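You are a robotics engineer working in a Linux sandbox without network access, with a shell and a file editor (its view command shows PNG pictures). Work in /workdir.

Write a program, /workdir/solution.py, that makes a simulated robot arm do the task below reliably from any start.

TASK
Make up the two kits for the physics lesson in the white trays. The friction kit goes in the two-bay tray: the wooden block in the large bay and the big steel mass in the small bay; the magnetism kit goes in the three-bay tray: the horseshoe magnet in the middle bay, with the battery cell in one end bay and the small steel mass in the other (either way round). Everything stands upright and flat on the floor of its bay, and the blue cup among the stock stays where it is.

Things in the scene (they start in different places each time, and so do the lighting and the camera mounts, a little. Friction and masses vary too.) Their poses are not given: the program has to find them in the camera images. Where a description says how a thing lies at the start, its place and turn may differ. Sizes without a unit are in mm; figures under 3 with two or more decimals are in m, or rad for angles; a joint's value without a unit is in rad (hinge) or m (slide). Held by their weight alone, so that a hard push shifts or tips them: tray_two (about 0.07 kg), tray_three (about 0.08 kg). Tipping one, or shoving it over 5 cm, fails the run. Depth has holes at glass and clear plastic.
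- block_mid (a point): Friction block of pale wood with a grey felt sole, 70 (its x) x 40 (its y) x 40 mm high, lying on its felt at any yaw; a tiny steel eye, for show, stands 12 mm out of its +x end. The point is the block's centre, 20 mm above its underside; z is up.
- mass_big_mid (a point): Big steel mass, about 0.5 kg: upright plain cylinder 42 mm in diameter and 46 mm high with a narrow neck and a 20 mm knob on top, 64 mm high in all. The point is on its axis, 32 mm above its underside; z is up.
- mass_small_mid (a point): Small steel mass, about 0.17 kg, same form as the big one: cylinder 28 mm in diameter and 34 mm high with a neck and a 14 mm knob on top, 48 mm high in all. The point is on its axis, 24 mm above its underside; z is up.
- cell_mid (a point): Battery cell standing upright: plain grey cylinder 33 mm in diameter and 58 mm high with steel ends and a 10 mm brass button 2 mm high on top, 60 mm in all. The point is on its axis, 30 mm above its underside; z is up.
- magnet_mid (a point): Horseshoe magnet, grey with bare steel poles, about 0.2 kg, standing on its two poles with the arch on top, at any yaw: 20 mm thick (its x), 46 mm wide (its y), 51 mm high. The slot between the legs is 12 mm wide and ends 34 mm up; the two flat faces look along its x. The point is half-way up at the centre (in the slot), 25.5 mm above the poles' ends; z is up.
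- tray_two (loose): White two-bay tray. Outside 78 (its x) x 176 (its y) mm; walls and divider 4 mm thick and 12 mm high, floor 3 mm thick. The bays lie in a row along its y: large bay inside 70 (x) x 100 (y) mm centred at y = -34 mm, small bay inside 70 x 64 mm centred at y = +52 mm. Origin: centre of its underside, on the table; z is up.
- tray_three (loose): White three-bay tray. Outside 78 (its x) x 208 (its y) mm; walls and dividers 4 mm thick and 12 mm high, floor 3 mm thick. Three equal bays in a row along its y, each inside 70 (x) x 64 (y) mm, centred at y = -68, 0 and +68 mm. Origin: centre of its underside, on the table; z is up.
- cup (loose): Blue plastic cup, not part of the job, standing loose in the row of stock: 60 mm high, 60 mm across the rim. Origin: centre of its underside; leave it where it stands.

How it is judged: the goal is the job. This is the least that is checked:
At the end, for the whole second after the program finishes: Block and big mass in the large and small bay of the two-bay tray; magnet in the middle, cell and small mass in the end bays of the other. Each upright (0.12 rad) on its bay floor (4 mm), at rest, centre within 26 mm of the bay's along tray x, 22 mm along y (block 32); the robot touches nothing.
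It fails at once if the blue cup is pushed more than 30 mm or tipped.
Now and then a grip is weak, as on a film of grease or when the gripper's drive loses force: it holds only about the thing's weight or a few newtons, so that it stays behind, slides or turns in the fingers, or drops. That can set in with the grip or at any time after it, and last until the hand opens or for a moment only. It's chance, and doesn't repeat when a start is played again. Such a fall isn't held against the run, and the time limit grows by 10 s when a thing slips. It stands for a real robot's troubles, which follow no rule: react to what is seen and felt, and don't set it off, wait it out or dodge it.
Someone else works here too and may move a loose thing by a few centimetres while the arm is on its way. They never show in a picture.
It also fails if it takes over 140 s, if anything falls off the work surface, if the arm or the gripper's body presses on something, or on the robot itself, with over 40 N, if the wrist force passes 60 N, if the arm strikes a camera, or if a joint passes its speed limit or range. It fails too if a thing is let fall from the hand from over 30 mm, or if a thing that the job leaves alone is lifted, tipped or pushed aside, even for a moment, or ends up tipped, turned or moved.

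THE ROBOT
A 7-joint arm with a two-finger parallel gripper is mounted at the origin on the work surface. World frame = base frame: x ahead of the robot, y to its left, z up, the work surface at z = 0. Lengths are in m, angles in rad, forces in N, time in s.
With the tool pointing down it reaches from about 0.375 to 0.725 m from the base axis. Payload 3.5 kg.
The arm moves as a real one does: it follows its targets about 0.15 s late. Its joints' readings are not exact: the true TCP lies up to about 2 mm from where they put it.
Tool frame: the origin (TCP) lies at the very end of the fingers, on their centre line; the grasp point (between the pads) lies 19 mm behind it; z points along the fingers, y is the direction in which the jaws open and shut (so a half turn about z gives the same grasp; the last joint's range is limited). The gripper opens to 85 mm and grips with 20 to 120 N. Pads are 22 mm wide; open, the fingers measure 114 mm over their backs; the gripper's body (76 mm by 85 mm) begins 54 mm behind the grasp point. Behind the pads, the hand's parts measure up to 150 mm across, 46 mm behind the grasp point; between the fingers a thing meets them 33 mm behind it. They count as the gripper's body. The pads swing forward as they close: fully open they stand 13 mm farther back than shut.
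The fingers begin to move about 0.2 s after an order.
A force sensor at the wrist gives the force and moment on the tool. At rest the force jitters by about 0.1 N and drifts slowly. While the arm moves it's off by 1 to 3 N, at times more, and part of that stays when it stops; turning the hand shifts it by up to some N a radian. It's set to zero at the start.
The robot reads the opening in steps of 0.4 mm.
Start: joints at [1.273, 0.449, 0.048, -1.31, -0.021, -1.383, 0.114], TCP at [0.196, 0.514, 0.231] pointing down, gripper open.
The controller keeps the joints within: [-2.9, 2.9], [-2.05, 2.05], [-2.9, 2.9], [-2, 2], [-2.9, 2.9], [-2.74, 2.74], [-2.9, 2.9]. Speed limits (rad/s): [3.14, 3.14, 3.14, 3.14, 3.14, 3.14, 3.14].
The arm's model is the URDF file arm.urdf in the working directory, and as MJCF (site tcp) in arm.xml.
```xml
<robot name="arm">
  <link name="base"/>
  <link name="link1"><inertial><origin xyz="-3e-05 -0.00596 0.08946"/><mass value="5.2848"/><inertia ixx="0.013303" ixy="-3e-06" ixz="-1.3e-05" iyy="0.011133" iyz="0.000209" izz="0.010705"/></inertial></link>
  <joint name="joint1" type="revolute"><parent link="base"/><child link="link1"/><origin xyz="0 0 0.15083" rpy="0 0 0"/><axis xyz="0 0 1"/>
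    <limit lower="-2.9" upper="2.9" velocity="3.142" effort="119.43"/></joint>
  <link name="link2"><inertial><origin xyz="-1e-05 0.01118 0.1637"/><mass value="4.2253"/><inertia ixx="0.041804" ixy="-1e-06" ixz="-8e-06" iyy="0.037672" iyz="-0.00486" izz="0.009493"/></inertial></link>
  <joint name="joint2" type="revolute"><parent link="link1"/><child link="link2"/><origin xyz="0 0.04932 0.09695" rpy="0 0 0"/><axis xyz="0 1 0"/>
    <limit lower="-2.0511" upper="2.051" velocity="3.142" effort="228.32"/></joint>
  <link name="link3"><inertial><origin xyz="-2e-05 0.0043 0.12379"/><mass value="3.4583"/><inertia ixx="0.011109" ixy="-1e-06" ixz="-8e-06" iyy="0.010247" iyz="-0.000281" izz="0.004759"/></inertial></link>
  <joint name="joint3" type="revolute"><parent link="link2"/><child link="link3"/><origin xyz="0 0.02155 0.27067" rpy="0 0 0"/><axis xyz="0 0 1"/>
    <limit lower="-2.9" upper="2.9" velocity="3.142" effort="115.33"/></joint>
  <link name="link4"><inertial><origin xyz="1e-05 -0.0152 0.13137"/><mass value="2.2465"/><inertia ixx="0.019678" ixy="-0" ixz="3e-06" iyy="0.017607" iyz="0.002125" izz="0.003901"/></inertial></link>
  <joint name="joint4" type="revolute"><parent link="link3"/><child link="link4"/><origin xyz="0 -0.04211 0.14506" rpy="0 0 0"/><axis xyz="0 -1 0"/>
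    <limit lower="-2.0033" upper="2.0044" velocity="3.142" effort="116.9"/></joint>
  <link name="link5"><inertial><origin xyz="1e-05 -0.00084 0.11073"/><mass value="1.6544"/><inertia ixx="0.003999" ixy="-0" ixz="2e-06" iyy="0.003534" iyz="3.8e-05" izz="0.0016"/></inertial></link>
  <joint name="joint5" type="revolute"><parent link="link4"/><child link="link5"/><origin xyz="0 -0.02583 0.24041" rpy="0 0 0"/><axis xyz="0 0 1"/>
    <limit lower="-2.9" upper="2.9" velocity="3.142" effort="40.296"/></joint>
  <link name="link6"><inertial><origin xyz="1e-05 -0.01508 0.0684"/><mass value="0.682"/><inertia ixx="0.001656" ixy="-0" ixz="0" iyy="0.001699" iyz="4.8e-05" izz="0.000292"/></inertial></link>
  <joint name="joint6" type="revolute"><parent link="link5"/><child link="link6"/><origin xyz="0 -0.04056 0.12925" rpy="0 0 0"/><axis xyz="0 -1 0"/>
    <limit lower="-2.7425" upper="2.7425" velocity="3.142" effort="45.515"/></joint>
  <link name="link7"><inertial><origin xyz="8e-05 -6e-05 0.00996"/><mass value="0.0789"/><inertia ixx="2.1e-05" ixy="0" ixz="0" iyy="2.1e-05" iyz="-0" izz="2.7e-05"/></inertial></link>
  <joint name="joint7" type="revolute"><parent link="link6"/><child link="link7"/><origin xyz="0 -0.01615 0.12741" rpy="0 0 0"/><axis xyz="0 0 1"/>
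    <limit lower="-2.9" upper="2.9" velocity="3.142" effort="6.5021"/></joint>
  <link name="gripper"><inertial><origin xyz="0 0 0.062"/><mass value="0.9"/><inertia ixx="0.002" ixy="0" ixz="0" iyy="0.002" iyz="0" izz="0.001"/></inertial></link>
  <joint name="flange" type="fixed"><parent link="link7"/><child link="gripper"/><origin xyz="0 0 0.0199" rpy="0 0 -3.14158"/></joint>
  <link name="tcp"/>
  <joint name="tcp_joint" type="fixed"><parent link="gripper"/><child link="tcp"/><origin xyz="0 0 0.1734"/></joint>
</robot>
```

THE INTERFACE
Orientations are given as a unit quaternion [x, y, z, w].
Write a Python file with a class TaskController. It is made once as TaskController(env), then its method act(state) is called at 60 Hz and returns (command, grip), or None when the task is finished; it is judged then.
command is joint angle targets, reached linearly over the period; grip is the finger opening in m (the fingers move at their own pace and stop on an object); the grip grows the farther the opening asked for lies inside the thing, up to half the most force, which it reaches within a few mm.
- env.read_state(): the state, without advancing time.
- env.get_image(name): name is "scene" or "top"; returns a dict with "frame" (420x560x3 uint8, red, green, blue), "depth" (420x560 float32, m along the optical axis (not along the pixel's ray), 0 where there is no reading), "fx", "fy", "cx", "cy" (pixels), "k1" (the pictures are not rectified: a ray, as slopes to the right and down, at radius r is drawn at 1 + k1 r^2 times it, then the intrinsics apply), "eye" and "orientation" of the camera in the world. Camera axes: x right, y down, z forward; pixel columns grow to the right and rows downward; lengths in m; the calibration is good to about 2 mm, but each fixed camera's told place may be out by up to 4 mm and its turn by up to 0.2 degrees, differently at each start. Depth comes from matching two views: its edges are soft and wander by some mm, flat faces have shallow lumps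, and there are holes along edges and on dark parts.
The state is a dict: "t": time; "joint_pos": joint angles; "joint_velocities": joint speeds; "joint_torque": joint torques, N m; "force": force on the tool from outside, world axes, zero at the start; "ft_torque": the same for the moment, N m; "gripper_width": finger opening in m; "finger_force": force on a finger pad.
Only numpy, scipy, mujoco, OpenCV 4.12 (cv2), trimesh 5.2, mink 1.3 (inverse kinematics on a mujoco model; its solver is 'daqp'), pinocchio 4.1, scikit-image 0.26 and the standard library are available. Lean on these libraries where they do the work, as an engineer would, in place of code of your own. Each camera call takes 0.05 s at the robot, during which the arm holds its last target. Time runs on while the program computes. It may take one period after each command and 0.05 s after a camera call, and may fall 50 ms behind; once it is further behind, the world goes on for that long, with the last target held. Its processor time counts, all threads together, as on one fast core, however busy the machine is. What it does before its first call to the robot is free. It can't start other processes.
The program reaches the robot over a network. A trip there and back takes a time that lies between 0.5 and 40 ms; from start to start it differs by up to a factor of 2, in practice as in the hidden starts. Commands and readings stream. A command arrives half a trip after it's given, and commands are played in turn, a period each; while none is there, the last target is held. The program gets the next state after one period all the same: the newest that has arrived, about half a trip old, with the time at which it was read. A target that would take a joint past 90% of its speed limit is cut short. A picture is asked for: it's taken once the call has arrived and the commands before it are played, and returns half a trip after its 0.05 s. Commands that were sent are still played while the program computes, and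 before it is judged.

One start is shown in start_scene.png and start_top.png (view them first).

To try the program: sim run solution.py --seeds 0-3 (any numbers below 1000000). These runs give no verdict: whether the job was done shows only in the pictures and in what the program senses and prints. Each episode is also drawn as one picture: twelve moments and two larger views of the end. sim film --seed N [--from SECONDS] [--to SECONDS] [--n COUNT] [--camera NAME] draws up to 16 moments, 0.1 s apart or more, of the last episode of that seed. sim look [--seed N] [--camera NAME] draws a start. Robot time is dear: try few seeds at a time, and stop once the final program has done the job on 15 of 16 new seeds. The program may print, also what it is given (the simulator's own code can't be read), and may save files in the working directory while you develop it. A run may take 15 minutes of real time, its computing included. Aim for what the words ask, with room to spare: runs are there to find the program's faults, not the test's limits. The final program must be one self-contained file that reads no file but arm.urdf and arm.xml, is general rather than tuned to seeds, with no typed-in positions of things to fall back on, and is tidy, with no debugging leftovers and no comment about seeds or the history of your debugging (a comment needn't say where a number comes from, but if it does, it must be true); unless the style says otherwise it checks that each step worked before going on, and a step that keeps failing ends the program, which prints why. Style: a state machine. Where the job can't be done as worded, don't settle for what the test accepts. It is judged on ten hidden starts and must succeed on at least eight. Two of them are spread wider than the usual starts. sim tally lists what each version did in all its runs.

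View /workdir/start_scene.png

View /workdir/start_top.png

```bash
cd /workdir; ls -la; cat arm.xml; sim --help; nproc
```

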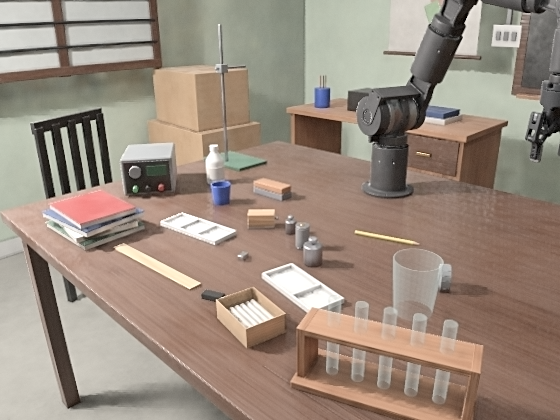

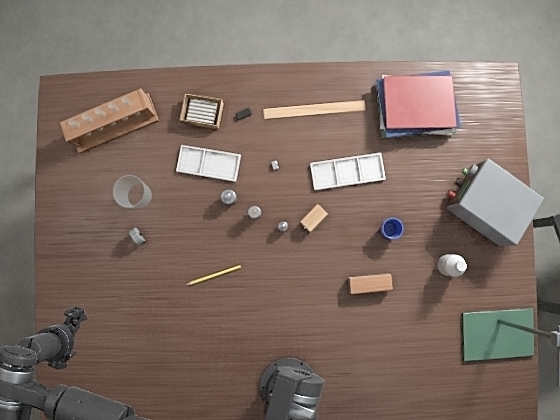

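```text
total 664
drwxr-xr-x  3 agent agent   4096 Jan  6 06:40 .
drwxr-xr-x 23 root  root    4096 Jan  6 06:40 ..
-rw-r--r--  1 agent agent   3482 Jan  1  1970 arm.urdf
-rw-r--r--  1 agent agent   2422 Jan  1  1970 arm.xml
drwxr-xr-x  2 agent agent   4096 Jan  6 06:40 pics
-rw-r--r--  1 agent agent 333730 Jan  1  1970 start_scene.png
-rw-r--r--  1 agent agent 319822 Jan  1  1970 start_top.png
<mujoco model="arm">
  <compiler angle="radian" eulerseq="XYZ"/>
  <worldbody>
    <body name="link1" pos="0 0 0.15083" euler="0 0 0">
      <joint name="joint1" axis="0 0 1" range="-2.9 2.9" armature="0.649"/>
      <inertial pos="-3e-05 -0.00596 0.08946" mass="5.2848" fullinertia="0.013303 0.011133 0.010705 -3e-06 -1.3e-05 0.000209"/>
      <body name="link2" pos="0 0.04932 0.09695" euler="0 0 0">
        <joint name="joint2" axis="0 1 0" range="-2.0511 2.051" armature="1.26"/>
        <inertial pos="-1e-05 0.01118 0.1637" mass="4.2253" fullinertia="0.041804 0.037672 0.009493 -1e-06 -8e-06 -0.00486"/>
        <body name="link3" pos="0 0.02155 0.27067" euler="0 0 0">
          <joint name="joint3" axis="0 0 1" range="-2.9 2.9" armature="0.339"/>
          <inertial pos="-2e-05 0.0043 0.12379" mass="3.4583" fullinertia="0.011109 0.010247 0.004759 -1e-06 -8e-06 -0.000281"/>
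          <body name="link4" pos="0 -0.04211 0.14506" euler="0 0 0">
            <joint name="joint4" axis="0 -1 0" range="-2.0033 2.0044" armature="0.395"/>
            <inertial pos="1e-05 -0.0152 0.13137" mass="2.2465" fullinertia="0.019678 0.017607 0.003901 -0 3e-06 0.002125"/>
            <body name="link5" pos="0 -0.02583 0.24041" euler="0 0 0">
              <joint name="joint5" axis="0 0 1" range="-2.9 2.9" armature="0.0465"/>
              <inertial pos="1e-05 -0.00084 0.11073" mass="1.6544" fullinertia="0.003999 0.003534 0.0016 -0 2e-06 3.8e-05"/>
              <body name="link6" pos="0 -0.04056 0.12925" euler="0 0 0">
                <joint name="joint6" axis="0 -1 0" range="-2.7425 2.7425" armature="0.0544"/>
                <inertial pos="1e-05 -0.01508 0.0684" mass="0.682" fullinertia="0.001656 0.001699 0.000292 -0 0 4.8e-05"/>
                <body name="link7" pos="0 -0.01615 0.12741" euler="0 0 0">
                  <joint name="joint7" axis="0 0 1" range="-2.9 2.9" armature="0.00409"/>
                  <inertial pos="8e-05 -6e-05 0.00996" mass="0.0789" fullinertia="2.1e-05 2.1e-05 2.7e-05 0 0 -0"/>
                  <body name="gripper" pos="0 0 0.0199" euler="0 0 -3.14158">
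                    <inertial pos="0 0 0.062" mass="0.9" diaginertia="0.002 0.002 0.001"/>
                    <site name="tcp" pos="0 0 0.1734"/>
                  </body>
                </body>
              </body>
            </body>
          </body>
        </body>
      </body>
    </body>
  </worldbody>
</mujoco>usage: sim [-h] {run,look,film,tally} ...

positional arguments:
  {run,look,film,tally}

options:
  -h, --help            show this help message and exit
4
```

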